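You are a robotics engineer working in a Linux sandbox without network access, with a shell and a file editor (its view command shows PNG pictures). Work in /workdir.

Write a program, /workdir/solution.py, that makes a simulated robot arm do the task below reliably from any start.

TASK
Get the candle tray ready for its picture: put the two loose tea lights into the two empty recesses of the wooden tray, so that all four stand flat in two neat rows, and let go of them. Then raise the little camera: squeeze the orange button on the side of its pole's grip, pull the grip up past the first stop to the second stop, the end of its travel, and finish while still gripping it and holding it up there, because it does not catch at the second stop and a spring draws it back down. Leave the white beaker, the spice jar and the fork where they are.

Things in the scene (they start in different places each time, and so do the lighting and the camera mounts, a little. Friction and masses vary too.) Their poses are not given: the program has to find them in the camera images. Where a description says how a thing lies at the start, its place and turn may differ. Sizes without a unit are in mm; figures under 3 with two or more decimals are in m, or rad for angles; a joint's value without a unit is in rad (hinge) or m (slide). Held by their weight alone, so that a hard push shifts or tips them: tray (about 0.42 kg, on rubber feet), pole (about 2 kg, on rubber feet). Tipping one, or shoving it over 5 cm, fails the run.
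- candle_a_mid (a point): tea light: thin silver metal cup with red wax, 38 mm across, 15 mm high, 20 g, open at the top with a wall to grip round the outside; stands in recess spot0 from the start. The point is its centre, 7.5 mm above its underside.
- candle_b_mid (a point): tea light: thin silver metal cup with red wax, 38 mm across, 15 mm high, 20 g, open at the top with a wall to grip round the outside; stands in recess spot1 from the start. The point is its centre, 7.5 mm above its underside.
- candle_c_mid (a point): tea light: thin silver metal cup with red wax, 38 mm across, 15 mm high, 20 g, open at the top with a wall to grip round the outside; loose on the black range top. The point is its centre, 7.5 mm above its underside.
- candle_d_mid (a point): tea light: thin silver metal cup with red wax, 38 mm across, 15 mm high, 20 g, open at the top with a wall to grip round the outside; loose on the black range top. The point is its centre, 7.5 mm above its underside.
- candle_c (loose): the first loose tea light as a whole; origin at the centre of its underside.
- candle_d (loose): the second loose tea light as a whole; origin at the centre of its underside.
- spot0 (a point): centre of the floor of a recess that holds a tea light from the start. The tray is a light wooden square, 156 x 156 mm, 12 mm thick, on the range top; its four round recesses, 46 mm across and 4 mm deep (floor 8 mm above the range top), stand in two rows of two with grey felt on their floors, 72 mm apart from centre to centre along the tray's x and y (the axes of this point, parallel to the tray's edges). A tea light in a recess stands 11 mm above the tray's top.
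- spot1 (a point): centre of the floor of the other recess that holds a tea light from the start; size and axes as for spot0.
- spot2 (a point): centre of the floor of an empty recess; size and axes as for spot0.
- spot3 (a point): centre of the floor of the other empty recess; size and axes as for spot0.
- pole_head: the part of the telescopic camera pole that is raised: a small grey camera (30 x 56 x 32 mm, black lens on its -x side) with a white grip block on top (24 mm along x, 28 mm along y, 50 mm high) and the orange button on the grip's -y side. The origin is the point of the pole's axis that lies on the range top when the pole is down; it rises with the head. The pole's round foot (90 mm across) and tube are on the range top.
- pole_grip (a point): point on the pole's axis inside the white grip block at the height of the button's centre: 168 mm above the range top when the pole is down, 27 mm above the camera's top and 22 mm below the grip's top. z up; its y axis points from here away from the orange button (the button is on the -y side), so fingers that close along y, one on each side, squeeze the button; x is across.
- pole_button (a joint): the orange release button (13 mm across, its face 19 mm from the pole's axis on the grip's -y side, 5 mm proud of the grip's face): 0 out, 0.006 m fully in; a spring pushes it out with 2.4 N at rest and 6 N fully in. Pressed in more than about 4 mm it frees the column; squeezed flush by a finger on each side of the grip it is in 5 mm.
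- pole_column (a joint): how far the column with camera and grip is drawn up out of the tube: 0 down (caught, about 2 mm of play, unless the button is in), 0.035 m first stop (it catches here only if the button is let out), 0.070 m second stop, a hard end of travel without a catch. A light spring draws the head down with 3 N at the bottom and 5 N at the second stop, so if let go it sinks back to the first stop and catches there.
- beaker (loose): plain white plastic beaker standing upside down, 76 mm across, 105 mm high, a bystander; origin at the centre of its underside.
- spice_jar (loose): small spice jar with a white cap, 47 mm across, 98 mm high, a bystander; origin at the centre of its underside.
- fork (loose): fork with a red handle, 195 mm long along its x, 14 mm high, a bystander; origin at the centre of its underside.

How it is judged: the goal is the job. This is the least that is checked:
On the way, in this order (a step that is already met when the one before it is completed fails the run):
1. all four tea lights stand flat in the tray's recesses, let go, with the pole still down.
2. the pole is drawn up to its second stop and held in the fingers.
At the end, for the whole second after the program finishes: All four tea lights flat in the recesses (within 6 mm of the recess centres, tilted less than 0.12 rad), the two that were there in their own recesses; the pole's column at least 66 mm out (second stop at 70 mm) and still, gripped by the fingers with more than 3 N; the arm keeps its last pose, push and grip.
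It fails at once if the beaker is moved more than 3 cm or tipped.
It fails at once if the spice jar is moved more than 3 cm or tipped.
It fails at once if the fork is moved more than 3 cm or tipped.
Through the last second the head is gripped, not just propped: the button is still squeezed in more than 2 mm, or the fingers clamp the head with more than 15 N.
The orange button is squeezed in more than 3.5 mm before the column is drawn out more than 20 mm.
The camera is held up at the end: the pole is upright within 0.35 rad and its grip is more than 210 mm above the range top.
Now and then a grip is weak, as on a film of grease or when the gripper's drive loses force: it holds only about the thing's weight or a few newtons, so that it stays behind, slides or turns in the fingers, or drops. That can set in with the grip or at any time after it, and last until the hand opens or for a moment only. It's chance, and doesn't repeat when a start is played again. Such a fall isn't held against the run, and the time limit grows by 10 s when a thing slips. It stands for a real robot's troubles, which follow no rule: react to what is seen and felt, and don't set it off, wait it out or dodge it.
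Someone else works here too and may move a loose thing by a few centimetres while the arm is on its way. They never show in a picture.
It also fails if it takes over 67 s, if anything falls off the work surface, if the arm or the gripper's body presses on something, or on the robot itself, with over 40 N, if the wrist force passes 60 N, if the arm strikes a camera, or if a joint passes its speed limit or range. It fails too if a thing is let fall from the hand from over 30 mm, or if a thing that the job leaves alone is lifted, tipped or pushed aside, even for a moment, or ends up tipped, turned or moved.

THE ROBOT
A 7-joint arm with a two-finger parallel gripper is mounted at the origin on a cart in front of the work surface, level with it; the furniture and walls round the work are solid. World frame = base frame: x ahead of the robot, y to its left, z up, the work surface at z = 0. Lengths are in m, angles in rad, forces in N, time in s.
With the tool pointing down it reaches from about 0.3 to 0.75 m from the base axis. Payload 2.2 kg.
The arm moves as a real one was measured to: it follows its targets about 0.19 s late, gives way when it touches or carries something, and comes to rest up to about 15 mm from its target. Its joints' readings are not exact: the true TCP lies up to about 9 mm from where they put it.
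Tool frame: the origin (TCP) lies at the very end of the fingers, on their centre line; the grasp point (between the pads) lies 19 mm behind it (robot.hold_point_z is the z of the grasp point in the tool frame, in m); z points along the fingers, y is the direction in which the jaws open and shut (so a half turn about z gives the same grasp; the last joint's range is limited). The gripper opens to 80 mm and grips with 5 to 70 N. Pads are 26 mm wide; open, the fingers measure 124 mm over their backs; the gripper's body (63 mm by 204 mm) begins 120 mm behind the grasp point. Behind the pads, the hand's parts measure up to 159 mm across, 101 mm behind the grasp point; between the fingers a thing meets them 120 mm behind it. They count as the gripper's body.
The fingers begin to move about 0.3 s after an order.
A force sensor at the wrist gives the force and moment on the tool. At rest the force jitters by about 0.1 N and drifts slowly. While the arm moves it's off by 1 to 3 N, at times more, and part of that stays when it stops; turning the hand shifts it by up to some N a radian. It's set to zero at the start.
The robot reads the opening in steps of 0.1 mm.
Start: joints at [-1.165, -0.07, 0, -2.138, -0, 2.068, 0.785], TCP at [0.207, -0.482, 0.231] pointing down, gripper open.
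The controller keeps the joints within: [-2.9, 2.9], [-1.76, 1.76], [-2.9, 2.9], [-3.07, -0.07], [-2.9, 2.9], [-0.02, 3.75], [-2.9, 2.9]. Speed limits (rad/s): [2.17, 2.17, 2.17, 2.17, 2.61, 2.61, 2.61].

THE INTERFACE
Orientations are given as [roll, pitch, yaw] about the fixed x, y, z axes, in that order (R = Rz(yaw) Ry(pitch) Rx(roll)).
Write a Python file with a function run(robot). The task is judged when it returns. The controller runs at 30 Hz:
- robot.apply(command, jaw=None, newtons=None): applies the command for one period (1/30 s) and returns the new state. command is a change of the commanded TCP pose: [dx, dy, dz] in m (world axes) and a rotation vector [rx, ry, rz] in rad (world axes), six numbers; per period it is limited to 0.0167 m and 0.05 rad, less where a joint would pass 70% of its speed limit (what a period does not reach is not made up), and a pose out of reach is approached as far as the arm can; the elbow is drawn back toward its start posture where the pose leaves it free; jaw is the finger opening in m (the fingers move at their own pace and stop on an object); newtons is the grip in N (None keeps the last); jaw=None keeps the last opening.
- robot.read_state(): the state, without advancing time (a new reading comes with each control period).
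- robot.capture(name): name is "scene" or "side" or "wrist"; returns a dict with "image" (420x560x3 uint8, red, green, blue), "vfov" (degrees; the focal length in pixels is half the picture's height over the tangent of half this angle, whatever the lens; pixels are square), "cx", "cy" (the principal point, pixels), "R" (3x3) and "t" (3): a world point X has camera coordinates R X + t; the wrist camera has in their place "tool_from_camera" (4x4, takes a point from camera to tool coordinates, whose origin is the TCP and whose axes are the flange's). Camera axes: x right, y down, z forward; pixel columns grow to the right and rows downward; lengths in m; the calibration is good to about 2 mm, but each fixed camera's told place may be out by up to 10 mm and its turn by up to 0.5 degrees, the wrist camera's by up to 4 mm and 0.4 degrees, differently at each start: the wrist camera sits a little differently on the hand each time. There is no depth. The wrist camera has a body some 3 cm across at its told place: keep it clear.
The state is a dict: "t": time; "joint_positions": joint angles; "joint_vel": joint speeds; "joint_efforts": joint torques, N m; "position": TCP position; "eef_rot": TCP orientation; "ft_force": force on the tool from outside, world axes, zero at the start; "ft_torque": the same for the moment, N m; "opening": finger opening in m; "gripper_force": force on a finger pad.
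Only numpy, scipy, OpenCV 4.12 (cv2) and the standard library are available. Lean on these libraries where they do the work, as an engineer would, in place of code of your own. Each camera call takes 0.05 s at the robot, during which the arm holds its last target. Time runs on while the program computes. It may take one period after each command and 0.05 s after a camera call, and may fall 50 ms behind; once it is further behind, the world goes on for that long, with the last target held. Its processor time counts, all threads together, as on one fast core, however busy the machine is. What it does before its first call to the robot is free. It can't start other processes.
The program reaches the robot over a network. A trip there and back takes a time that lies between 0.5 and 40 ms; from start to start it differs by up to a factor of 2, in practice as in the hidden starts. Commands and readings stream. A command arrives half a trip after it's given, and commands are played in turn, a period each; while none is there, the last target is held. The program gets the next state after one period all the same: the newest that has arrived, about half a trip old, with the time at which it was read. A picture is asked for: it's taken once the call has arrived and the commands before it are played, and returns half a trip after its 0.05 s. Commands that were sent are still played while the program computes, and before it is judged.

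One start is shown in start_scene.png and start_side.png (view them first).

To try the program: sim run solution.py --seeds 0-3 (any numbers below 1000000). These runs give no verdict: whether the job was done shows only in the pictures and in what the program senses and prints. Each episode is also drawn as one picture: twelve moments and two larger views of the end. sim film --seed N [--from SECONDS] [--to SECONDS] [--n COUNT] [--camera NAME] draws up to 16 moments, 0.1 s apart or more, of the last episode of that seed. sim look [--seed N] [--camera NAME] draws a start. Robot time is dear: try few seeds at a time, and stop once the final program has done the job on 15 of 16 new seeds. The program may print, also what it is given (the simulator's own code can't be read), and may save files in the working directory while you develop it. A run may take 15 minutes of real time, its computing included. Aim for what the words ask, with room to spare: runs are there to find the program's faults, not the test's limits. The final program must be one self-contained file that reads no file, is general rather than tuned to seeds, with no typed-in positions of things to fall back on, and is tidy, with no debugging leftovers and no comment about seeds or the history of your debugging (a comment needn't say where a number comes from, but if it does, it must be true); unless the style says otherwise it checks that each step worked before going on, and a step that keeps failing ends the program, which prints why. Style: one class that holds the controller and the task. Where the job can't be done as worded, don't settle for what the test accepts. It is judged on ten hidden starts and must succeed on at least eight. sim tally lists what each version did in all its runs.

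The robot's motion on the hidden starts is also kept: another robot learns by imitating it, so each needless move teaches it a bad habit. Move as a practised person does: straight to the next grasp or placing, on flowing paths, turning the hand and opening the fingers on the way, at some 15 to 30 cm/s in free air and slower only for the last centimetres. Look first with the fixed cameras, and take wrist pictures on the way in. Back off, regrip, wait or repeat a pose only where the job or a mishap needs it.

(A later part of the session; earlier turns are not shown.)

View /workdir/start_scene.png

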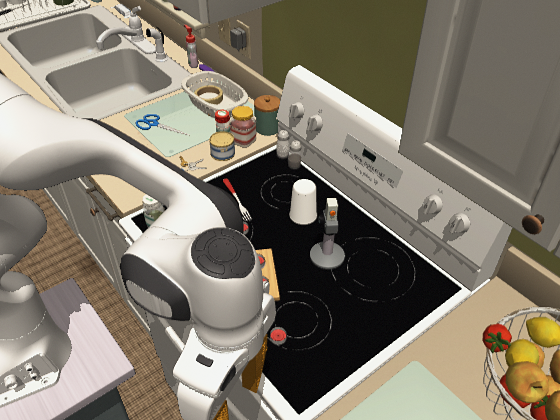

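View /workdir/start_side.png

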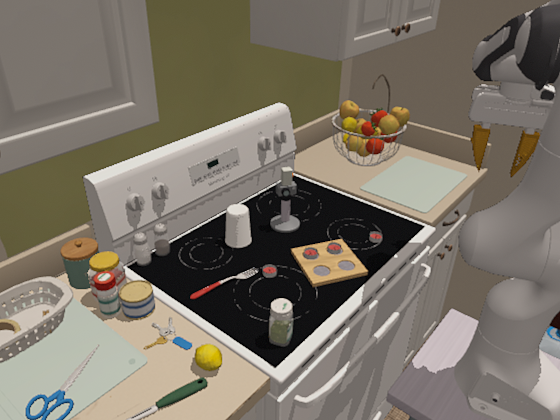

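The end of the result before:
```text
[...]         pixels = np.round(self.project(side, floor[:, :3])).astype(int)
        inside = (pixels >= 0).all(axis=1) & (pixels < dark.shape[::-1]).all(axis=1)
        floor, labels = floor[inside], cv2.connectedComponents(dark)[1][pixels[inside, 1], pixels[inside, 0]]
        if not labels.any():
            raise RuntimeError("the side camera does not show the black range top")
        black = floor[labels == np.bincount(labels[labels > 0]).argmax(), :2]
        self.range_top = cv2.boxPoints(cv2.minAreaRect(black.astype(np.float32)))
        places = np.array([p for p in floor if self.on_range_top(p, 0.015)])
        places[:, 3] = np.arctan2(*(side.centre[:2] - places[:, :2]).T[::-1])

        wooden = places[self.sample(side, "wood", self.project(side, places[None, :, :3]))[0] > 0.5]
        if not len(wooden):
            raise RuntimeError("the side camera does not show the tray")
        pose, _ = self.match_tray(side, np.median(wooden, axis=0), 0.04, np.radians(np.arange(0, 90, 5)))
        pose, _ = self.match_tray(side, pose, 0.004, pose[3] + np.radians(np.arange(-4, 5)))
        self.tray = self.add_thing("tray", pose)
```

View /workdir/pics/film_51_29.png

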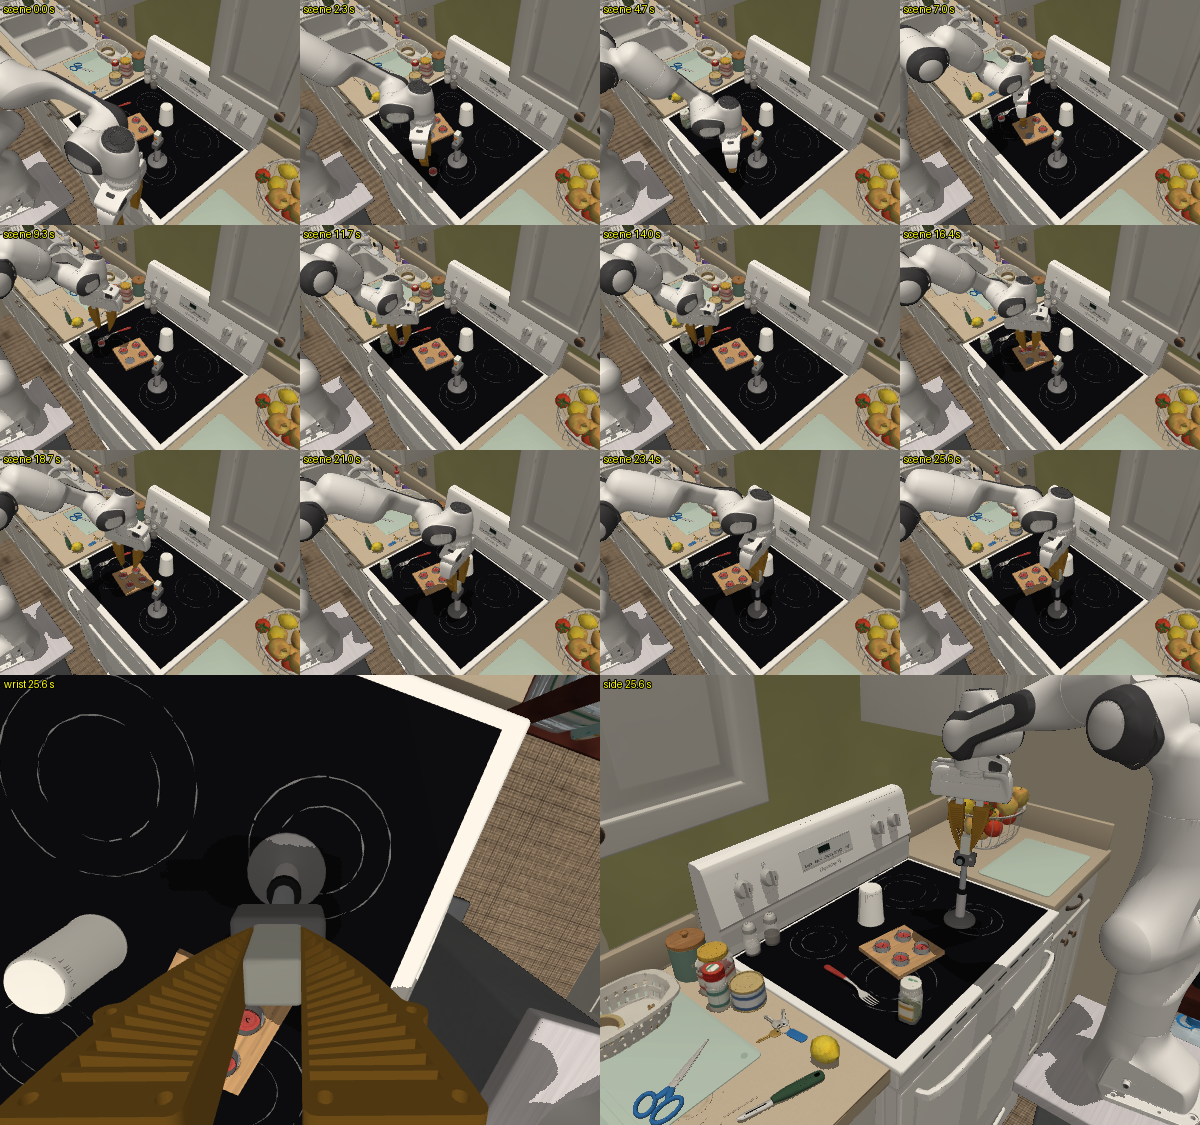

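```bash
cd /workdir && python3 dev/show.py b3d117bd 10.5 12.3 1; echo; python3 dev/show.py b3d117bd 14.0 15.4 1; echo;  python3 dev/show.py b3d117bd 3.6 4.9 2
```

```bash
cd /workdir && python3 dev/show.py 53023012 | head -40;  python3 dev/show.py 53023012 5.8 7.4 1; cat dev/pics.py
```

```text
10.51 ref [489.6 136.3   7.9  48.2] pos [490.4 135.8  16.9] miss [-0.7  0.3 -0.5 -1.8  1.1  0. ] bias [-0.2 -0.2  0.1] F [-0.8 -0.1 -0.4] 52.0 0.0
10.54 ref [489.6 136.3   7.7  48.2] pos [490.3 135.8  15.3] miss [-0.6  0.4 -0.7 -1.7  1.2  0. ] bias [-0.2 -0.1  0.1] F [-1.  -0.4 -0.3] 52.0 0.0
10.57 ref [489.6 136.3   7.6  48.2] pos [490.2 135.8  13.8] miss [-0.5  0.4 -0.8 -1.6  1.1  0. ] bias [-0.2 -0.1  0.1] F [-1.5 -0.4 -0.5] 52.0 0.0
10.61 ref [489.5 136.3   7.6  48.2] pos [490.1 135.9  12.3] miss [-0.5  0.4 -0.8 -1.5  0.9  0. ] bias [-0.2 -0.1  0.1] F [-1.2  0.3 -1.2] 52.0 0.0
10.64 ref [489.5 136.3   7.6  48.2] pos [490.  135.9  10.9] miss [-0.4  0.4 -0.7 -1.5  0.7  0.1] bias [-0.2 -0.1  0. ] F [-1.2 -0.1 -0.7] 52.0 0.0
10.68 ref [489.5 136.3   7.5  48.2] pos [489.8 136.    9.7] miss [-0.3  0.4 -0.6 -1.6  0.5 -0. ] bias [-0.2 -0.1  0. ] F [-0.9 -0.1 -0.2] 52.0 0.0
10.71 ref [489.5 136.3   7.5  48.2] pos [489.6 136.2   8.6] miss [-0.2  0.3 -0.6 -1.8  0.  -0.1] bias [-0.2 -0.1  0. ] F [-0.8 -0.5  0.1] 52.0 0.0
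10.74 ref [489.5 136.3   7.5  48.2] pos [489.3 136.3   7.9] miss [ 0.   0.1 -0.5 -2.  -0.5 -0.2] bias [-0.2 -0.1 -0. ] F [-1.3 -0.3 -0. ] 52.0 0.0
10.78 ref [489.5 136.3   7.5  48.2] pos [489.1 136.3   7.3] miss [ 0.3  0.  -0.1 -2.2 -1.2 -0.4] bias [-0.2 -0.1 -0. ] F [-1.2 -0.3 -0.4] 52.0 0.0
10.81 ref [489.5 136.3   7.5  48.2] pos [488.9 136.3   7. ] miss [ 0.5  0.   0.3 -2.2 -1.9 -0.4] bias [-0.2 -0.1 -0. ] F [-1.  -0.1  0. ] 52.0 0.0
10.84 ref [489.5 136.3   7.5  48.2] pos [488.9 136.2   7. ] miss [ 0.7  0.1  0.6 -2.2 -2.5 -0.4] bias [-0.2 -0.1  0. ] F [-1.  -0.1 -0.3] 52.0 0.0
10.88 ref [489.5 136.3   7.5  48.2] pos [488.9 136.1   6.9] miss [ 0.7  0.1  0.6 -2.1 -2.6 -0.3] bias [-0.2 -0.1  0. ] F [-0.7  0.1  0.6] 52.0 0.0
10.91 ref [489.5 136.3   7.5  48.2] pos [488.9 136.    6.9] miss [ 0.7  0.2  0.6 -1.9 -2.6 -0.2] bias [-0.2 -0.1  0. ] F [-0.7 -0.1 -0.1] 52.0 0.0
10.94 ref [489.5 136.3   7.5  48.2] pos [488.9 135.9   6.9] miss [ 0.6  0.3  0.6 -1.7 -2.6 -0.2] bias [-0.1 -0.1  0.1] F [-0.5  0.1  0.3] 52.0 0.0
10.97 ref [489.5 136.3   7.5  48.2] pos [488.9 135.8   6.9] miss [ 0.6  0.4  0.6 -1.4 -2.5 -0.1] bias [-0.1 -0.1  0.1] F [-0.8 -0.1  0.1] 52.0 0.0
11.01 ref [489.5 136.3   7.5  48.2] pos [488.9 135.7   6.8] miss [ 0.6  0.6  0.7 -1.  -2.5 -0.1] bias [-0.1 -0.1  0.1] F [-0.4  0.1  0.5] 51.8 0.0
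11.04 ref [489.5 136.3   7.5  48.2] pos [488.9 135.6   6.8] miss [ 0.6  0.7  0.7 -0.6 -2.4 -0.2] bias [-0.1 -0.   0.1] F [-0.6  0.   0.1] 50.3 0.0
11.07 ref [489.5 136.3   7.5  48.2] pos [488.9 135.5   6.8] miss [ 0.6  0.7  0.7 -0.2 -2.4 -0.3] bias [-0.1 -0.   0.1] F [-0.8 -0.1  0. ] 48.0 0.0
11.11 ref [489.5 136.3   7.5  48.2] pos [488.9 135.5   6.7] miss [ 0.6  0.8  0.8  0.2 -2.3 -0.4] bias [-0.1 -0.   0.1] F [-0.6 -0.3 -0.1] 45.0 0.0
11.14 ref [489.5 136.3   7.5  48.2] pos [488.9 135.5   6.7] miss [ 0.6  0.9  0.8  0.6 -2.3 -0.6] bias [-0.1 -0.   0.1] F [-0.8  0.2  0.4] 42.0 0.0
11.18 ref [489.5 136.3   7.5  48.2] pos [488.9 135.4   6.7] miss [ 0.6  0.9  0.8  0.9 -2.2 -0.8] bias [-0.1 -0.   0.1] F [-1.1  0.2  0.3] 38.8 0.1
11.21 ref [489.5 136.3   7.5  48.2] pos [488.9 135.5   6.7] miss [ 0.6  0.9  0.9  1.3 -2.2 -1. ] bias [-0.1 -0.   0.1] F [-0.7 -0.3 -0. ] 35.4 4.6
11.24 ref [489.5 136.3   7.5  48.2] pos [488.9 135.4   6.7] miss [ 0.7  0.9  0.9  1.6 -2.2 -1.1] bias [-0.1 -0.   0.1] F [-0.7 -0.   0.6] 34.7 15.0
11.28 ref [489.5 136.3   7.5  48.2] pos [488.9 135.4   6.7] miss [ 0.7  0.9  0.9  1.9 -2.1 -1.2] bias [-0.1 -0.   0.1] F [-0.8  0.   0.4] 34.7 15.0
11.31 ref [489.5 136.3   7.5  48.2] pos [488.9 135.4   6.7] miss [ 0.7  0.9  0.9  2.  -2.1 -1. ] bias [-0.1 -0.   0.1] F [-0.5 -0.2  0.8] 34.7 15.0
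11.34 ref [489.5 136.3   7.5  48.2] pos [488.9 135.4   6.6] miss [ 0.7  0.9  0.9  2.1 -2.1 -0.8] bias [-0.1 -0.   0.1] F [-0.6 -0.2  0.7] 34.7 15.0
11.38 ref [489.5 136.3   8.3  48.2] pos [488.9 135.4   6.6] miss [ 0.7  0.9  0.9  2.2 -2.1 -0.4] bias [-0.1  0.   0.2] F [-0.6 -0.1  0.4] 34.7 15.0
11.41 ref [489.5 136.3   9.9  48.2] pos [488.8 135.4   6.6] miss [ 0.7  0.9  0.9  2.3 -2.1 -0.1] bias [-0.   0.   0.2] F [-0.3  0.   0.3] 34.9 6.0
11.44 ref [489.5 136.3  12.2  48.2] pos [488.8 135.4   6.6] miss [ 0.7  0.9  0.9  2.4 -2.1  0.3] bias [-0.   0.1  0.2] F [-0.6  0.   0.2] 36.3 1.8
11.47 ref [489.5 136.3  15.3  48.2] pos [488.8 135.4   6.6] miss [ 0.7  0.9  0.9  2.5 -2.2  0.6] bias [0.  0.1 0.2] F [-0.3 -0.2  0.3] 36.7 0.9
11.51 ref [489.5 136.3  19.2  48.2] pos [488.9 135.4   6.6] miss [ 0.7  0.9  1.   2.6 -2.2  0.8] bias [0.  0.1 0.3] F [-0.8 -0.1 -0.2] 36.8 0.7
11.54 ref [489.5 136.3  23.9  48.2] pos [489.  135.4   6.9] miss [ 0.7  1.   0.9  2.6 -2.1  0.9] bias [0.  0.1 0.3] F [-0.9 -0.2 -0.7] 36.8 0.7
11.57 ref [489.5 136.3  29.3  48.2] pos [489.5 135.5   7.6] miss [ 0.5  0.9  0.6  2.5 -1.5  1. ] bias [0.  0.1 0.3] F [-0.8 -0.3 -0.6] 36.8 0.7
11.61 ref [489.5 136.3  35.5  48.2] pos [490.  135.6   8.7] miss [ 0.1  0.9  0.5  2.2 -0.3  1. ] bias [0.  0.1 0.3] F [-0.6  0.4 -0.9] 36.8 0.7
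11.64 ref [489.6 136.3  42.5  48.2] pos [490.3 135.6  10.3] miss [-0.5  0.8  0.7  1.7  1.2  1. ] bias [0.  0.1 0.3] F [-0.5  0.1 -1.5] 36.7 0.7
11.68 ref [490.5 135.5  49.4  48.2] pos [490.4 135.7  12.6] miss [-0.8  0.7  1.2  1.4  2.1  1. ] bias [0.  0.2 0.3] F [-0.9  0.8 -1.6] 36.6 0.7
11.71 ref [492.1 133.8  55.5  48.1] pos [490.4 135.7  15.6] miss [-0.9  0.7  1.8  1.2  2.2  1. ] bias [0.  0.2 0.3] F [-0.7  0.4 -0.8] 36.3 0.6
11.74 ref [494.6 131.2  61.1  48.1] pos [490.2 135.6  19.5] miss [-0.8  0.7  2.4  1.2  1.8  0.9] bias [0.  0.2 0.3] F [-1.   1.2 -1.4] 34.1 0.0
11.78 ref [497.9 127.7  66.2  48. ] pos [490.  135.3  24.2] miss [-0.7  0.8  3.   1.4  1.1  0.9] bias [0.  0.2 0.3] F [-1.   0.8 -1.1] 27.4 0.0
11.81 ref [502.  123.1  70.9  47.8] pos [490.  134.9  29.7] miss [-0.5  1.   3.5  1.6  0.4  1. ] bias [0.  0.2 0.3] F [-0.9  1.6 -1. ] 20.7 0.0
11.84 ref [502.  123.1  70.9  47.8] pos [490.4 134.2  35.9] miss [-0.5  1.4  4.   2.  -0.1  1.3] bias [0.  0.2 0.4] F [-1.6 -0.1 -1.4] 14.0 0.0
11.88 ref [502.  123.1  70.9  47.8] pos [491.5 133.   42.5] miss [-0.9  2.1  4.6  2.7 -0.3  1.6] bias [0.  0.2 0.4] F [-3.   0.  -1.4] 7.6 0.0
11.91 ref [502.  123.1  70.9  47.8] pos [493.3 131.4  49.4] miss [-1.3  2.7  4.8  3.4  0.1  1.9] bias [-0.   0.2  0.4] F [-3.1  0.1 -0.7] 3.8 0.0
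11.94 ref [502.  123.1  70.9  47.8] pos [495.7 129.5  56.2] miss [-1.7  2.8  4.3  4.1  1.1  2.1] bias [-0.   0.2  0.4] F [-2.  -0.2 -0.1] 1.8 0.0
11.97 ref [502.  123.1  70.9  47.8] pos [498.5 127.4  62.5] miss [-1.9  2.5  3.2  4.5  2.7  2.3] bias [-0.   0.3  0.5] F [-1.4  0.9  1.3] 1.0 0.0
12.01 ref [502.  123.1  70.9  47.8] pos [501.1 125.5  67.8] miss [-1.6  1.3  2.2  4.4  5.3  2.1] bias [-0.1  0.3  0.5] F [-0.1 -0.   1.3] 0.4 0.0
12.04 ref [502.  123.1  70.9  47.8] pos [503.2 123.9  71.9] miss [-0.3 -1.   1.7  4.1  8.2  1.2] bias [-0.1  0.3  0.6] F [0.8 0.5 1.8] 0.4 0.0
12.07 ref [502.  123.1  70.9  47.8] pos [504.6 122.7  74.8] miss [-1.2 -0.8 -1.   3.6 10.9  1.5] bias [-0.1  0.2  0.6] F [ 0.4 -0.1  1.7] 0.4 0.0
12.11 ref [502.  123.1  70.9  47.8] pos [505.3 121.9  76.6] miss [-2.6  0.4 -3.9  3.  12.9  2.2] bias [-0.2  0.2  0.4] F [ 0.2 -0.3  0.9] 0.4 0.0
12.14 ref [502.  123.1  70.9  47.8] pos [505.5 121.5  77.5] miss [-3.4  1.2 -5.7  2.5 14.1  2.6] bias [-0.3  0.3  0.3] F [-0.7 -0.5  1.1] 0.6 0.0
12.26 ref [502.  123.1  71.7  47.8] pos [504.6 121.5  76.4] miss [-3.6  1.6 -6.6  2.  14.4  2.7] bias [-0.4  0.3  0.1] F [-0.4 -0.3  0. ] 8.9 0.0
12.29 ref [501.9 123.2  73.2  47.8] pos [504.2 121.7  75.7] miss [-2.6  1.6 -5.5  0.8 10.8  2. ] bias [-0.4  0.4 -0. ] F [-0.8 -0.1 -0.2] 12.1 0.0

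14.03 ref [490.1 135.5   7.8  42.8] pos [490.3 135.3  14. ] miss [-0.1 -0.  -1.1 -1.4 -0.5 -0. ] bias [-0.6  0.7 -0. ] F [-0.4  0.7 -0.1] 52.0 0.0
14.06 ref [490.1 135.5   7.8  42.8] pos [490.2 135.4  12.4] miss [-0.1 -0.  -0.9 -1.4 -0.7 -0. ] bias [-0.6  0.7 -0. ] F [-0.4  0.6 -0.5] 52.0 0.0
14.09 ref [490.1 135.5   7.8  42.8] pos [490.  135.4  10.9] miss [ 0.  -0.  -0.7 -1.5 -1.  -0.1] bias [-0.6  0.7 -0.1] F [-0.4  0.3 -0.1] 52.0 0.0
14.12 ref [490.1 135.5   7.8  42.8] pos [489.9 135.4   9.6] miss [ 0.1 -0.  -0.5 -1.5 -1.3 -0.1] bias [-0.6  0.7 -0.1] F [-0.3  0.1 -0.4] 52.0 0.0
14.16 ref [490.1 135.5   7.8  42.8] pos [489.7 135.4   8.5] miss [ 0.3 -0.  -0.4 -1.5 -1.7 -0.2] bias [-0.6  0.7 -0.1] F [ 0.  -0.1 -0.5] 52.0 0.0
14.19 ref [490.1 135.5   7.8  42.8] pos [489.5 135.5   7.7] miss [ 0.4 -0.  -0.2 -1.5 -2.2 -0.2] bias [-0.6  0.7 -0.1] F [-0.9 -0.1 -0.1] 52.0 0.0
14.22 ref [490.1 135.5   7.8  42.8] pos [489.4 135.5   7.1] miss [ 0.6 -0.   0.2 -1.5 -2.6 -0.2] bias [-0.6  0.7 -0.1] F [-0.7  0.  -0.1] 52.0 0.0
14.26 ref [490.1 135.5   7.8  42.8] pos [489.3 135.4   6.8] miss [ 0.7 -0.   0.7 -1.5 -2.9 -0.3] bias [-0.6  0.7 -0.1] F [-0.6  0.1 -0.7] 52.0 0.0
14.29 ref [490.1 135.5   7.8  42.8] pos [489.3 135.4   6.7] miss [ 0.8  0.   1.  -1.4 -3.2 -0.3] bias [-0.6  0.7 -0. ] F [-1.1  0.2 -0.2] 52.0 0.0
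14.32 ref [490.1 135.5   7.8  42.8] pos [489.4 135.4   6.7] miss [ 0.8  0.1  1.1 -1.3 -3.2 -0.3] bias [-0.5  0.7 -0. ] F [-0.5 -0.1  0.3] 52.0 0.0
14.36 ref [490.1 135.5   7.8  42.8] pos [489.4 135.3   6.7] miss [ 0.7  0.1  1.1 -1.3 -3.1 -0.3] bias [-0.5  0.7  0. ] F [-1.  -0.1  0.1] 52.0 0.0
14.39 ref [490.1 135.5   7.8  42.8] pos [489.4 135.3   6.7] miss [ 0.7  0.1  1.1 -1.1 -2.9 -0.3] bias [-0.5  0.7  0.1] F [-0.6 -0.   0.3] 52.0 0.0
14.43 ref [490.1 135.5   7.8  42.8] pos [489.4 135.3   6.7] miss [ 0.7  0.2  1.1 -1.  -2.8 -0.3] bias [-0.5  0.7  0.1] F [-0.7 -0.1  0.1] 52.0 0.0
14.46 ref [490.1 135.5   7.8  42.8] pos [489.4 135.3   6.7] miss [ 0.7  0.2  1.1 -0.8 -2.8 -0.4] bias [-0.5  0.7  0.1] F [-0.7 -0.1  0.2] 51.8 0.0
14.49 ref [490.1 135.5   7.8  42.8] pos [489.4 135.3   6.7] miss [ 0.7  0.2  1.1 -0.6 -2.8 -0.4] bias [-0.5  0.7  0.1] F [-0.7 -0.4 -0.2] 50.3 0.0
14.53 ref [490.1 135.5   7.8  42.8] pos [489.4 135.3   6.7] miss [ 0.7  0.2  1.1 -0.5 -2.7 -0.5] bias [-0.4  0.7  0.2] F [-0.9 -0.2 -0. ] 48.0 0.0
14.56 ref [490.1 135.5   7.8  42.8] pos [489.4 135.3   6.7] miss [ 0.7  0.2  1.1 -0.4 -2.7 -0.6] bias [-0.4  0.7  0.2] F [-0.8 -0.2 -0. ] 45.0 0.0
14.59 ref [490.1 135.5   7.8  42.8] pos [489.4 135.3   6.8] miss [ 0.7  0.2  1.1 -0.3 -2.7 -0.7] bias [-0.4  0.7  0.2] F [-1. -0. -0.] 42.0 0.0
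14.62 ref [490.1 135.5   7.8  42.8] pos [489.4 135.4   6.8] miss [ 0.7  0.2  1.  -0.3 -2.6 -0.8] bias [-0.4  0.7  0.2] F [-0.8 -0.2  0.1] 38.8 0.0
14.66 ref [490.1 135.5   7.8  42.8] pos [489.5 135.4   6.8] miss [ 0.6  0.1  1.  -0.3 -2.5 -0.9] bias [-0.4  0.7  0.2] F [-0.7  0.2  0. ] 35.4 4.5
14.69 ref [490.1 135.5   7.8  42.8] pos [489.5 135.4   6.8] miss [ 0.6  0.1  1.  -0.3 -2.4 -1. ] bias [-0.4  0.7  0.2] F [-0.7 -0.5  0.2] 33.6 15.0
14.72 ref [490.1 135.5   7.8  42.8] pos [489.5 135.4   6.8] miss [ 0.6  0.1  1.  -0.3 -2.4 -1. ] bias [-0.4  0.7  0.2] F [-0.9 -0.1  0.2] 33.6 15.0
14.76 ref [490.1 135.5   7.8  42.8] pos [489.5 135.4   6.8] miss [ 0.6  0.1  1.  -0.3 -2.4 -1. ] bias [-0.4  0.7  0.2] F [-0.9  0.   0.4] 33.6 15.0
14.79 ref [490.1 135.5   7.8  42.8] pos [489.5 135.4   6.8] miss [ 0.6  0.1  1.  -0.3 -2.4 -1. ] bias [-0.4  0.7  0.2] F [-0.7  0.1 -0.1] 33.6 15.0
14.82 ref [490.1 135.5   8.6  42.8] pos [489.5 135.4   6.8] miss [ 0.6  0.1  1.  -0.3 -2.4 -1. ] bias [-0.4  0.7  0.2] F [-1.  -0.2  0.1] 33.6 15.0
14.86 ref [490.1 135.5  10.1  42.8] pos [489.5 135.4   6.8] miss [ 0.6  0.1  1.  -0.3 -2.4 -1. ] bias [-0.4  0.7  0.2] F [-0.6 -0.   0.1] 33.6 15.0
14.89 ref [490.1 135.5  12.5  42.8] pos [489.5 135.4   6.8] miss [ 0.6  0.1  1.  -0.3 -2.4 -1. ] bias [-0.4  0.7  0.2] F [-1.1 -0.2  0.1] 33.6 15.0
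14.93 ref [490.1 135.5  15.6  42.8] pos [489.5 135.4   6.8] miss [ 0.6  0.1  1.  -0.3 -2.4 -1. ] bias [-0.4  0.7  0.3] F [-0.8 -0.1 -0. ] 33.6 15.0
14.96 ref [490.1 135.5  19.5  42.8] pos [489.5 135.4   6.9] miss [ 0.6  0.1  1.  -0.3 -2.4 -1. ] bias [-0.4  0.7  0.3] F [-1.2 -0.1 -0.3] 33.6 15.0
14.99 ref [490.1 135.5  24.1  42.8] pos [489.6 135.5   7.1] miss [ 0.6  0.1  0.9 -0.3 -2.3 -1. ] bias [-0.3  0.7  0.3] F [-1.2 -0.3 -0.3] 33.6 15.0
15.03 ref [490.1 135.5  29.6  42.8] pos [490.  135.5   7.7] miss [ 0.4  0.   0.7 -0.4 -1.9 -1. ] bias [-0.3  0.7  0.3] F [-1.2 -0.1 -1.4] 33.6 15.0
15.06 ref [490.1 135.5  35.8  42.8] pos [490.4 135.6   8.7] miss [ 0.1 -0.   0.7 -0.6 -0.8 -1. ] bias [-0.3  0.7  0.3] F [-1.  -0.1 -0.9] 33.6 15.0
15.09 ref [490.2 135.4  42.8  42.8] pos [490.6 135.5  10.2] miss [-0.3 -0.1  1.  -0.8  0.3 -1. ] bias [-0.3  0.7  0.3] F [-0.6 -0.4 -1. ] 33.6 15.0
15.12 ref [491.1 134.6  49.7  42.8] pos [490.6 135.4  12.4] miss [-0.5 -0.   1.5 -0.6  0.8 -1. ] bias [-0.3  0.7  0.3] F [-0.1  0.3 -1.5] 33.6 15.0
15.16 ref [492.8 132.9  55.8  42.8] pos [490.4 135.1  15.4] miss [-0.5  0.1  2.2 -0.1  0.6 -1. ] bias [-0.3  0.7  0.3] F [-0.3  0.1 -1.6] 33.6 15.0
15.19 ref [495.3 130.3  61.4  42.8] pos [490.2 134.9  19.3] miss [-0.4  0.3  2.9  0.7  0.1 -1. ] bias [-0.3  0.7  0.4] F [-0.1 -0.3 -1.7] 33.6 15.0
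15.22 ref [498.6 126.7  66.5  42.8] pos [490.  134.5  24. ] miss [-0.2  0.6  3.5  1.6 -0.6 -0.7] bias [-0.3  0.7  0.4] F [-1.1 -0.3 -1.9] 33.6 15.0
15.26 ref [502.7 122.1  71.3  42.8] pos [490.  134.1  29.5] miss [ 0.1  0.9  4.   2.4 -1.4 -0.1] bias [-0.3  0.7  0.4] F [-0.9 -0.1 -1.4] 33.6 15.0
15.29 ref [507.5 116.4  75.6  42.8] pos [490.4 133.5  35.6] miss [ 0.1  1.3  4.5  3.1 -1.9  0.4] bias [-0.3  0.7  0.4] F [-0.4 -0.2 -0.9] 33.6 15.0
15.32 ref [512.8 109.7  79.3  42.8] pos [491.5 132.6  42.3] miss [-0.2  1.9  5.1  3.8 -2.1  0.6] bias [-0.3  0.8  0.4] F [-1.7 -0.5 -1. ] 33.6 15.0
15.36 ref [518.  102.5  82.4  42.8] pos [493.3 131.3  49.2] miss [-0.7  2.2  5.3  4.4 -1.7  0.6] bias [-0.3  0.8  0.4] F [-1.8 -0.3 -0.7] 33.6 15.0
15.39 ref [522.9  95.   84.9  42.8] pos [495.8 129.5  56.2] miss [-1.   2.1  4.7  4.9 -0.9  0.5] bias [-0.4  0.8  0.5] F [-2.   0.3 -0.5] 33.6 15.0

 3.62 ref [ 411.1 -229.7    7.7  -36.8] pos [ 411.5 -229.     8.6] miss [-0.4 -0.6 -0.4 -1.7 -0.4 -0.3] bias [-0.2 -0.5 -0. ] F [-0.2 -0.1  0.3] 52.0 0.0
 3.68 ref [ 411.1 -229.7    7.7  -36.8] pos [ 411.3 -228.8    7.7] miss [-0.3 -0.9 -0.2 -2.6 -0.8  0. ] bias [-0.2 -0.5 -0.1] F [-0.3  0.4  0. ] 52.0 0.0
 3.75 ref [ 411.1 -229.7    7.7  -36.8] pos [ 411.3 -228.8    7.6] miss [-0.1 -1.   0.1 -2.8 -1.2  0.3] bias [-0.2 -0.6 -0.1] F [-0.6  0.6 -0.2] 52.0 0.0
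 3.82 ref [ 411.1 -229.7    7.7  -36.8] pos [ 411.3 -229.     7.6] miss [-0.1 -0.8  0.1 -2.4 -1.1  0.6] bias [-0.2 -0.6 -0. ] F [-0.5  0.4  0.4] 52.0 0.0
 3.88 ref [ 411.1 -229.7    7.7  -36.8] pos [ 411.2 -229.2    7.6] miss [-0.1 -0.6  0.1 -1.9 -1.1  0.6] bias [-0.3 -0.7 -0. ] F [-0.5  0.2  0.1] 51.8 0.0
 3.95 ref [ 411.1 -229.7    7.7  -36.8] pos [ 411.1 -229.4    7.5] miss [-0.1 -0.4  0.1 -1.3 -1.2  0.6] bias [-0.3 -0.7 -0. ] F [-0.3  0.2  0. ] 48.0 0.0
 4.02 ref [ 411.1 -229.7    7.7  -36.8] pos [ 411.1 -229.5    7.5] miss [ 0.  -0.3  0.2 -0.8 -1.5  0.5] bias [-0.3 -0.7 -0. ] F [-0.3  0.1  0.2] 42.0 0.0
 4.08 ref [ 411.1 -229.7    7.7  -36.8] pos [ 411.  -229.6    7.4] miss [ 0.1 -0.2  0.3 -0.2 -2.   0.4] bias [-0.3 -0.7 -0. ] F [-0.3  0.1  0.2] 35.4 4.0
 4.15 ref [ 411.1 -229.7    7.7  -36.8] pos [ 411.  -229.6    7.4] miss [ 0.2 -0.2  0.3  0.2 -2.4  0.1] bias [-0.3 -0.7 -0. ] F [-0.1  0.1  1. ] 34.5 15.0
 4.22 ref [ 411.1 -229.7    7.7  -36.8] pos [ 411.  -229.6    7.4] miss [ 0.2 -0.2  0.3  0.7 -2.6  0. ] bias [-0.3 -0.7 -0. ] F [0.3 0.2 1.4] 34.5 15.0
 4.28 ref [ 411.1 -229.7   10.   -36.8] pos [ 411.  -229.6    7.4] miss [ 0.2 -0.2  0.3  0.9 -2.8  0.2] bias [-0.2 -0.7 -0. ] F [-0.1  0.4  1.3] 34.5 15.0
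 4.35 ref [ 411.1 -229.7   15.5  -36.8] pos [ 411.  -229.6    7.4] miss [ 0.2 -0.2  0.3  1.1 -2.9  0.3] bias [-0.2 -0.7 -0. ] F [-0.1  0.3  0.1] 34.5 15.0
 4.42 ref [ 411.1 -229.7   24.   -36.8] pos [ 411.1 -229.8    7.7] miss [ 0.1 -0.1  0.2  1.2 -2.7  0.3] bias [-0.2 -0.7  0. ] F [-0.3  0.5 -0.4] 34.5 15.0
 4.48 ref [ 411.1 -229.7   35.7  -36.8] pos [ 411.6 -230.3    9.3] miss [-0.2  0.3 -0.   2.1 -1.4  0.2] bias [-0.2 -0.7  0. ] F [-0.6 -0.1 -1.7] 34.5 15.0
 4.55 ref [ 410.8 -229.1   50.5  -36.8] pos [ 411.4 -230.7   12.9] miss [-0.5  0.8  0.9  2.9 -0.5  0.1] bias [-0.2 -0.7  0. ] F [-0.5 -0.5 -2. ] 34.5 15.0
 4.62 ref [ 409.2 -225.    67.6  -36.8] pos [ 410.8 -230.6   19.6] miss [ 0.   0.9  2.4  2.4 -2.   0.1] bias [-0.2 -0.7  0. ] F [-0.3  0.4 -1.6] 34.5 15.0
 4.68 ref [ 406.1 -216.4   82.4  -36.8] pos [ 410.  -230.3   29.9] miss [ 0.7  0.7  3.6  1.8 -4.4 -0. ] bias [-0.2 -0.7  0.1] F [-0.6 -0.3 -2.6] 34.5 15.0
 4.75 ref [ 401.9 -203.7   94.2  -36.8] pos [ 409.1 -229.4   44.1] miss [ 1.6  0.3  4.   1.9 -7.  -0. ] bias [-0.2 -0.7  0.1] F [-0.2 -1.9 -2.4] 34.5 15.0
 4.82 ref [ 397.4 -187.8  102.8  -36.8] pos [ 408.3 -226.8   61.3] miss [ 1.7  0.4  3.9  2.8 -8.9  0.5] bias [-0.2 -0.7  0.1] F [-0.2 -1.2 -0.6] 34.5 15.0
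 4.88 ref [ 393.5 -170.4  108.2  -36.8] pos [ 407.  -220.8   79. ] miss [ 0.5  2.   2.8  4.6 -8.   2.1] bias [-0.2 -0.7  0.1] F [-0.1 -0.8  0.1] 34.5 15.0
```

```text
 0.00- 0.00 pic 2 survey        [ 206.9 -481.5  229.8] None 
 0.00- 0.00 pic 2 plan_path     [ 206.9 -481.5  229.8] len 0.48 top 0.23 end [ 513.1 -280.5    5.5  -66.8] 
 1.94- 1.94 pic 3 track_tray    [ 441.8 -326.1  152.8] False 
 1.94- 1.94 pic 3 track_pole    [ 441.8 -326.1  152.8] False 
 1.94- 1.94 pic 3 track_candle  [ 441.8 -326.1  152.8] True [ 528.8 -304.2    0.     0. ]
 2.42- 2.42 pic 5 track_tray    [ 505.6 -302.   104.4] True [ 514.6 -130.7   -4.1   31.9]
 2.42- 2.42 pic 5 track_pole    [ 505.6 -302.   104.4] False 
 2.42- 2.42 pic 5 track_candle  [ 505.6 -302.   104.4] True [ 528.3 -303.6    5.1    0. ]
 2.65- 2.65 pic 6 track_pole    [ 523.7 -297.9   67.5] False 
 2.65- 2.65 pic 6 track_candle  [ 523.7 -297.9   67.5] True [ 528.4 -302.6    4.6    0. ]
 2.98- 2.98 pic 7 track_pole    [ 527.5 -301.1   39.5] False 
 2.98- 2.98 pic 7 track_candle  [ 527.5 -301.1   39.5] True [ 528.4 -301.6    4.     0. ]
 0.00- 3.55 pic 7 approach      [ 528.1 -300.7   11.7] None 
 3.55- 4.25 pic 8 close_hand    [ 527.5 -301.5    8.8] 34.611 
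 0.00- 4.25 pic 8 pick          [ 527.5 -301.5    8.8] None 
 4.25- 4.25 pic 8 plan_path     [ 527.5 -301.5    8.8] len 0.25 top 0.09 end [ 503.  -180.2    8.7  -66.8] 
 4.85- 4.85 pic 9 fit_wax       [ 527.9 -296.4   61. ] [ 527.7 -299.    45.1    0. ] 
 4.85- 4.85 pic 9 held_candle   [ 527.9 -296.4   61. ] [-0.4  0.2  4.8] 
 4.85- 4.85 pic 9 track_tray    [ 527.9 -296.4   61. ] False 
 5.22- 5.22 pic10 fit_wax       [ 513.7 -232.4   94.8] [ 516.1 -244.1   89.1    0. ] 
 5.22- 5.22 pic10 held_candle   [ 513.7 -232.4   94.8] [-0.5  0.3  4.8] 
 5.22- 5.22 pic10 track_tray    [ 513.7 -232.4   94.8] True [ 514.7 -133.3    0.4   31.5]
 5.62- 5.62 pic11 fit_wax       [ 503.5 -182.7   69.8] [ 503.8 -184.3   71.1    0. ] 
 5.62- 5.62 pic11 held_candle   [ 503.5 -182.7   69.8] [-0.5  0.2  4.8] 
 5.62- 5.62 pic11 track_tray    [ 503.5 -182.7   69.8] False 
 5.89- 5.89 pic12 fit_wax       [ 501.8 -182.    41.9] [ 501.5 -181.7   41.1    0. ] 
 5.89- 5.89 pic12 held_candle   [ 501.8 -182.    41.9] [-0.4  0.2  4.8] 
 5.89- 5.89 pic12 track_tray    [ 501.8 -182.    41.9] True [ 514.6 -132.3    2.4   31.6]
 4.25- 6.53 pic12 approach      [ 503.  -182.    17.8] None 
 6.53- 7.03 pic12 open_hand     [ 503.4 -182.4   16.7] None 
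 7.09- 7.09 pic13 track_tray    [ 503.3 -182.6   16.6] True [ 514.3 -131.9    2.4   31.6]
 7.09- 7.09 pic13 fit_wax       [ 503.3 -182.6   16.6] [ 503.2 -182.1   12.8    0. ] 
 7.09- 7.09 pic13 track_candle  [ 503.3 -182.6   16.6] True [ 503.  -181.2   10.4    0. ]
 4.25- 7.09 pic13 place         [ 503.3 -182.6   16.6] None 
 7.09- 7.09 pic13 plan_path     [ 503.3 -182.6   16.6] len 0.42 top 0.11 end [515.2 104.4   1.4 -66.8] 
 8.22- 8.22 pic14 track_pole    [511.1 -27.8 108.8] False 
 8.22- 8.22 pic14 track_candle  [511.1 -27.8 108.8] True [526.5  93.4   1.3   0. ]
 8.79- 8.79 pic16 track_pole    [521.1  70.5 105.4] False 
 8.79- 8.79 pic16 track_candle  [521.1  70.5 105.4] True [525.9  93.9   2.    0. ]
 9.09- 9.09 pic17 track_pole    [522.2  93.7  62.4] False 
 5.82 ref [ 503.2 -182.9   39.9  -66.8] pos [ 501.9 -181.5   46.9] miss [ 1.3 -1.3 -0.6 -0.1 -2.6 -0. ] bias [ 0.2 -1.1 -0. ] F [-0.3  0.1 -1.4] 34.6 15.0
 5.92 ref [ 503.2 -182.8   38.4  -66.8] pos [ 501.7 -182.2   40.2] miss [ 1.3 -1.1  1.4 -0.7 -2.9  0.2] bias [ 0.3 -1.1 -0. ] F [-0.2 -0.6 -0.8] 34.6 15.0
 5.96 ref [ 503.2 -182.8   36.3  -66.8] pos [ 501.7 -182.3   38.9] miss [ 1.5 -0.5  3.1 -2.6 -3.   2.3] bias [ 0.3 -1.1  0.1] F [-0.2 -0.4 -0.6] 34.6 15.0
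 5.99 ref [ 503.2 -182.7   34.   -66.8] pos [ 501.7 -182.4   37.9] miss [ 1.5 -0.4  3.  -3.  -3.   2.8] bias [ 0.3 -1.2  0.1] F [ 0.1 -0.5 -0.6] 34.6 15.0
 6.03 ref [ 503.2 -182.7   31.8  -66.8] pos [ 501.7 -182.4   37.2] miss [ 1.5 -0.4  2.8 -3.3 -3.1  3.1] bias [ 0.4 -1.2  0.2] F [-0.1 -0.2 -0.1] 34.6 15.0
 6.06 ref [ 503.2 -182.6   29.8  -66.8] pos [ 501.8 -182.4   36.7] miss [ 1.5 -0.4  2.7 -3.5 -3.1  3.2] bias [ 0.4 -1.2  0.3] F [ 0.2  0.2 -0.5] 34.6 15.0
 6.09 ref [ 503.2 -182.5   27.9  -66.8] pos [ 502.  -182.6   36.3] miss [ 1.4 -0.4  2.7 -3.5 -2.7  3.3] bias [ 0.4 -1.2  0.3] F [-0.1  0.2  0.3] 34.6 15.0
 6.12 ref [ 503.2 -182.5   26.2  -66.8] pos [ 502.3 -182.7   35.7] miss [ 1.2 -0.3  2.7 -3.2 -2.1  3.3] bias [ 0.5 -1.2  0.4] F [-0.5 -0.   0.2] 34.6 15.0
 6.16 ref [ 503.2 -182.4   24.5  -66.8] pos [ 502.5 -182.8   34.9] miss [ 1.  -0.2  2.9 -2.8 -1.3  3.3] bias [ 0.5 -1.2  0.4] F [-0.2 -0.1  0.3] 34.6 15.0
 6.19 ref [ 503.2 -182.4   23.   -66.8] pos [ 502.7 -182.9   33.9] miss [ 0.7  0.   2.  -2.3 -0.6  3.2] bias [ 0.5 -1.2  0.5] F [-0.3  0.1  0.1] 34.6 15.0
 6.22 ref [ 503.2 -182.4   21.5  -66.8] pos [ 502.9 -183.    32.7] miss [ 0.5  0.2  0.7 -1.7 -0.1  3. ] bias [ 0.5 -1.2  0.5] F [ 0.1  0.1 -0.1] 34.6 15.0
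 6.26 ref [ 503.2 -182.3   20.1  -66.8] pos [ 503.  -183.    31.3] miss [ 0.3  0.3 -0.2 -1.1  0.2  2.4] bias [ 0.5 -1.2  0.5] F [ 0.2 -0.2  0.3] 34.6 15.0
 6.29 ref [ 503.2 -182.3   18.8  -66.8] pos [ 503.1 -183.    29.7] miss [ 0.1  0.4 -0.9 -0.6  0.3  1.8] bias [ 0.5 -1.2  0.4] F [ 0.2 -0.  -0.4] 34.6 15.0
 6.33 ref [ 503.2 -182.3   17.6  -66.8] pos [ 503.2 -182.9   28. ] miss [ 0.1  0.4 -1.2 -0.2  0.3  1.2] bias [ 0.5 -1.2  0.4] F [ 0.1 -0.3  0.4] 34.6 15.0
 6.36 ref [ 503.1 -182.2   16.5  -66.8] pos [ 503.2 -182.8   26.2] miss [ 0.   0.4 -1.3 -0.   0.2  0.7] bias [ 0.5 -1.2  0.4] F [-0.7  0.   0.4] 34.6 15.0
 6.39 ref [ 503.1 -182.2   15.5  -66.8] pos [ 503.2 -182.6   24.4] miss [-0.   0.3 -1.2 -0.  -0.   0.3] bias [ 0.5 -1.2  0.4] F [-0.3  0.1  0.2] 34.6 15.0
 6.42 ref [ 503.1 -182.2   14.9  -66.8] pos [ 503.2 -182.5   22.7] miss [-0.   0.2 -1.  -0.2 -0.2  0.1] bias [ 0.5 -1.1  0.3] F [-0.4  0.4  0.1] 34.6 15.0
 6.46 ref [ 503.1 -182.2   15.   -66.8] pos [ 503.1 -182.3   20.9] miss [ 0.   0.1 -0.7 -0.4 -0.4 -0.1] bias [ 0.5 -1.1  0.3] F [-0.4  0.2  0.5] 34.6 15.0
 6.49 ref [ 503.1 -182.2   15.   -66.8] pos [ 503.1 -182.2   19.3] miss [ 0.   0.  -0.4 -0.7 -0.6 -0.2] bias [ 0.5 -1.1  0.3] F [-0.5  0.4  0.7] 34.6 15.0
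 6.53 ref [ 503.1 -182.2   15.   -66.8] pos [ 503.  -182.    17.8] miss [ 0.1 -0.1 -0.1 -1.1 -0.7 -0.3] bias [ 0.5 -1.1  0.3] F [0.3 0.1 0.5] 34.6 15.0
 6.56 ref [ 503.1 -182.2   15.   -66.8] pos [ 503.  -181.9   16.5] miss [ 0.1 -0.2  0.2 -1.5 -0.9 -0.3] bias [ 0.5 -1.1  0.3] F [-2.4  0.2 11.1] 34.6 15.0
 6.59 ref [ 503.1 -182.2   15.   -66.8] pos [ 503.2 -182.    16.6] miss [ 0.2 -0.4  0.3 -2.  -1.  -0.3] bias [ 0.5 -1.1  0.3] F [-3.5  2.2  6. ] 34.6 15.0
 6.62 ref [ 503.1 -182.2   15.   -66.8] pos [ 503.5 -182.1   16.8] miss [-0.  -0.2 -0.8 -1.8 -0.4 -0.2] bias [ 0.5 -1.1  0.3] F [ 1.  -0.2  0.5] 34.6 15.0
 6.66 ref [ 503.1 -182.2   15.   -66.8] pos [ 503.5 -182.1   16.7] miss [-0.3 -0.1 -1.7 -1.4  0.5 -0.2] bias [ 0.5 -1.1  0.3] F [0.2 0.  1. ] 34.6 15.0
 6.69 ref [ 503.1 -182.2   15.   -66.8] pos [ 503.5 -182.1   16.7] miss [-0.4 -0.1 -1.8 -1.4  0.6 -0.2] bias [ 0.5 -1.1  0.3] F [0.5 0.1 0.4] 34.6 15.0
 6.72 ref [ 503.1 -182.2   15.   -66.8] pos [ 503.5 -182.1   16.7] miss [-0.4 -0.1 -1.8 -1.4  0.6 -0.2] bias [ 0.5 -1.1  0.3] F [ 0.  -0.1  0.2] 34.6 15.0
 6.76 ref [ 503.1 -182.2   15.   -66.8] pos [ 503.5 -182.1   16.7] miss [-0.4 -0.1 -1.7 -1.4  0.6 -0.2] bias [ 0.5 -1.1  0.3] F [-0.   0.2  0.7] 34.6 15.0
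 6.79 ref [ 503.1 -182.2   15.   -66.8] pos [ 503.5 -182.1   16.7] miss [-0.4 -0.1 -1.7 -1.4  0.6 -0.2] bias [ 0.5 -1.1  0.3] F [-0.2  0.2  0.3] 34.6 15.0
 6.83 ref [ 503.1 -182.2   15.   -66.8] pos [ 503.5 -182.1   16.7] miss [-0.4 -0.1 -1.7 -1.4  0.6 -0.2] bias [ 0.5 -1.1  0.3] F [-0.   0.5  0.3] 34.6 15.0
 6.86 ref [ 503.1 -182.2   15.   -66.8] pos [ 503.5 -182.1   16.7] miss [-0.4 -0.1 -1.7 -1.4  0.6 -0.2] bias [ 0.5 -1.1  0.3] F [0.4 0.1 0.7] 35.0 8.2
 6.89 ref [ 503.1 -182.2   15.   -66.8] pos [ 503.5 -182.1   16.7] miss [-0.4 -0.1 -1.7 -1.3  0.6 -0.3] bias [ 0.5 -1.1  0.3] F [0.1 0.1 0.5] 36.8 0.7
 6.92 ref [ 503.1 -182.2   15.   -66.8] pos [ 503.5 -182.2   16.7] miss [-0.4 -0.1 -1.7 -1.2  0.6 -0.3] bias [ 0.5 -1.1  0.3] F [-0.3  0.1 -0.1] 39.3 0.0
 6.96 ref [ 503.1 -182.2   15.   -66.8] pos [ 503.4 -182.2   16.7] miss [-0.3 -0.  -1.7 -1.1  0.5 -0.4] bias [ 0.5 -1.1  0.3] F [0.2 0.1 0.2] 42.3 0.0
 6.99 ref [ 503.1 -182.2   15.   -66.8] pos [ 503.4 -182.3   16.7] miss [-0.3  0.1 -1.7 -0.9  0.4 -0.3] bias [ 0.5 -1.1  0.3] F [-0.2 -0.1 -0.2] 45.5 0.0
 7.03 ref [ 503.1 -182.2   15.   -66.8] pos [ 503.4 -182.4   16.7] miss [-0.3  0.2 -1.7 -0.6  0.3 -0.3] bias [ 0.5 -1.1  0.3] F [-0.5  0.3 -0. ] 48.5 0.0
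 7.12 ref [ 503.1 -182.2   15.8  -66.8] pos [ 503.2 -182.7   16.6] miss [-0.2  0.3 -1.6 -0.4  0.1 -0.2] bias [ 0.5 -1.1  0.3] F [ 0.3 -0.   0.1] 51.6 0.0
 7.16 ref [ 503.1 -182.2   17.4  -66.8] pos [ 503.2 -182.7   16.6] miss [-0.1  0.5 -1.6  0.4 -0.2 -0.2] bias [ 0.5 -1.1  0.2] F [-0.3  0.2  0.1] 51.8 0.0
 7.19 ref [ 503.1 -182.2   19.7  -66.8] pos [ 503.2 -182.8   16.6] miss [-0.1  0.6 -1.6  0.7 -0.4 -0.3] bias [ 0.5 -1.1  0.2] F [0.4 0.1 0.3] 51.8 0.0
 7.22 ref [ 503.1 -182.2   22.8  -66.8] pos [ 503.2 -182.8   16.6] miss [-0.   0.6 -1.6  0.8 -0.5 -0.3] bias [ 0.5 -1.1  0.1] F [ 0.   0.1 -0.2] 52.0 0.0
 7.26 ref [ 503.1 -182.2   26.7  -66.8] pos [ 503.2 -182.8   16.6] miss [-0.   0.6 -1.6  1.  -0.5 -0.4] bias [ 0.5 -1.1  0.1] F [0.  0.1 0.1] 52.0 0.0
 7.29 ref [ 503.1 -182.2   31.4  -66.8] pos [ 503.2 -182.9   16.7] miss [-0.   0.6 -1.4  1.2 -0.6 -0.5] bias [ 0.5 -1.1  0.1] F [-0.1  0.2 -0.4] 52.0 0.0
 7.33 ref [ 503.1 -182.2   36.8  -66.8] pos [ 503.3 -183.    17. ] miss [-0.1  0.7 -1.2  1.4 -0.5 -0.5] bias [ 0.5 -1.1  0.1] F [-0.1  0.2 -0.9] 52.0 0.0
 7.36 ref [ 503.2 -182.    43.   -66.8] pos [ 503.5 -183.1   17.7] miss [-0.2  0.8 -1.3  1.8 -0.1 -0.6] bias [ 0.5 -1.1  0.1] F [ 0.4  0.6 -0.6] 52.0 0.0
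 7.39 ref [ 503.2 -180.7   49.3  -66.8] pos [ 503.5 -183.3   18.9] miss [-0.4  1.  -0.8  2.4  0.5 -0.6] bias [ 0.5 -1.   0.1] F [ 0.3 -0.1 -1. ] 52.0 0.0
from rel import *
D=pickle.load(open(f'data/run_{sys.argv[1]}.pkl','rb'));tiles=[]
for i in map(int,sys.argv[2:]):
    p=D['pics'][i];im=p['c']['image'][...,::-1].copy();cv2.putText(im,'%d t=%.1f z=%.0f'%(i,p['s']['t'],p['s']['position'][2]*1e3),(5,20),0,.6,(0,255,0),2);tiles.append(im)
sheet(tiles,3)
```

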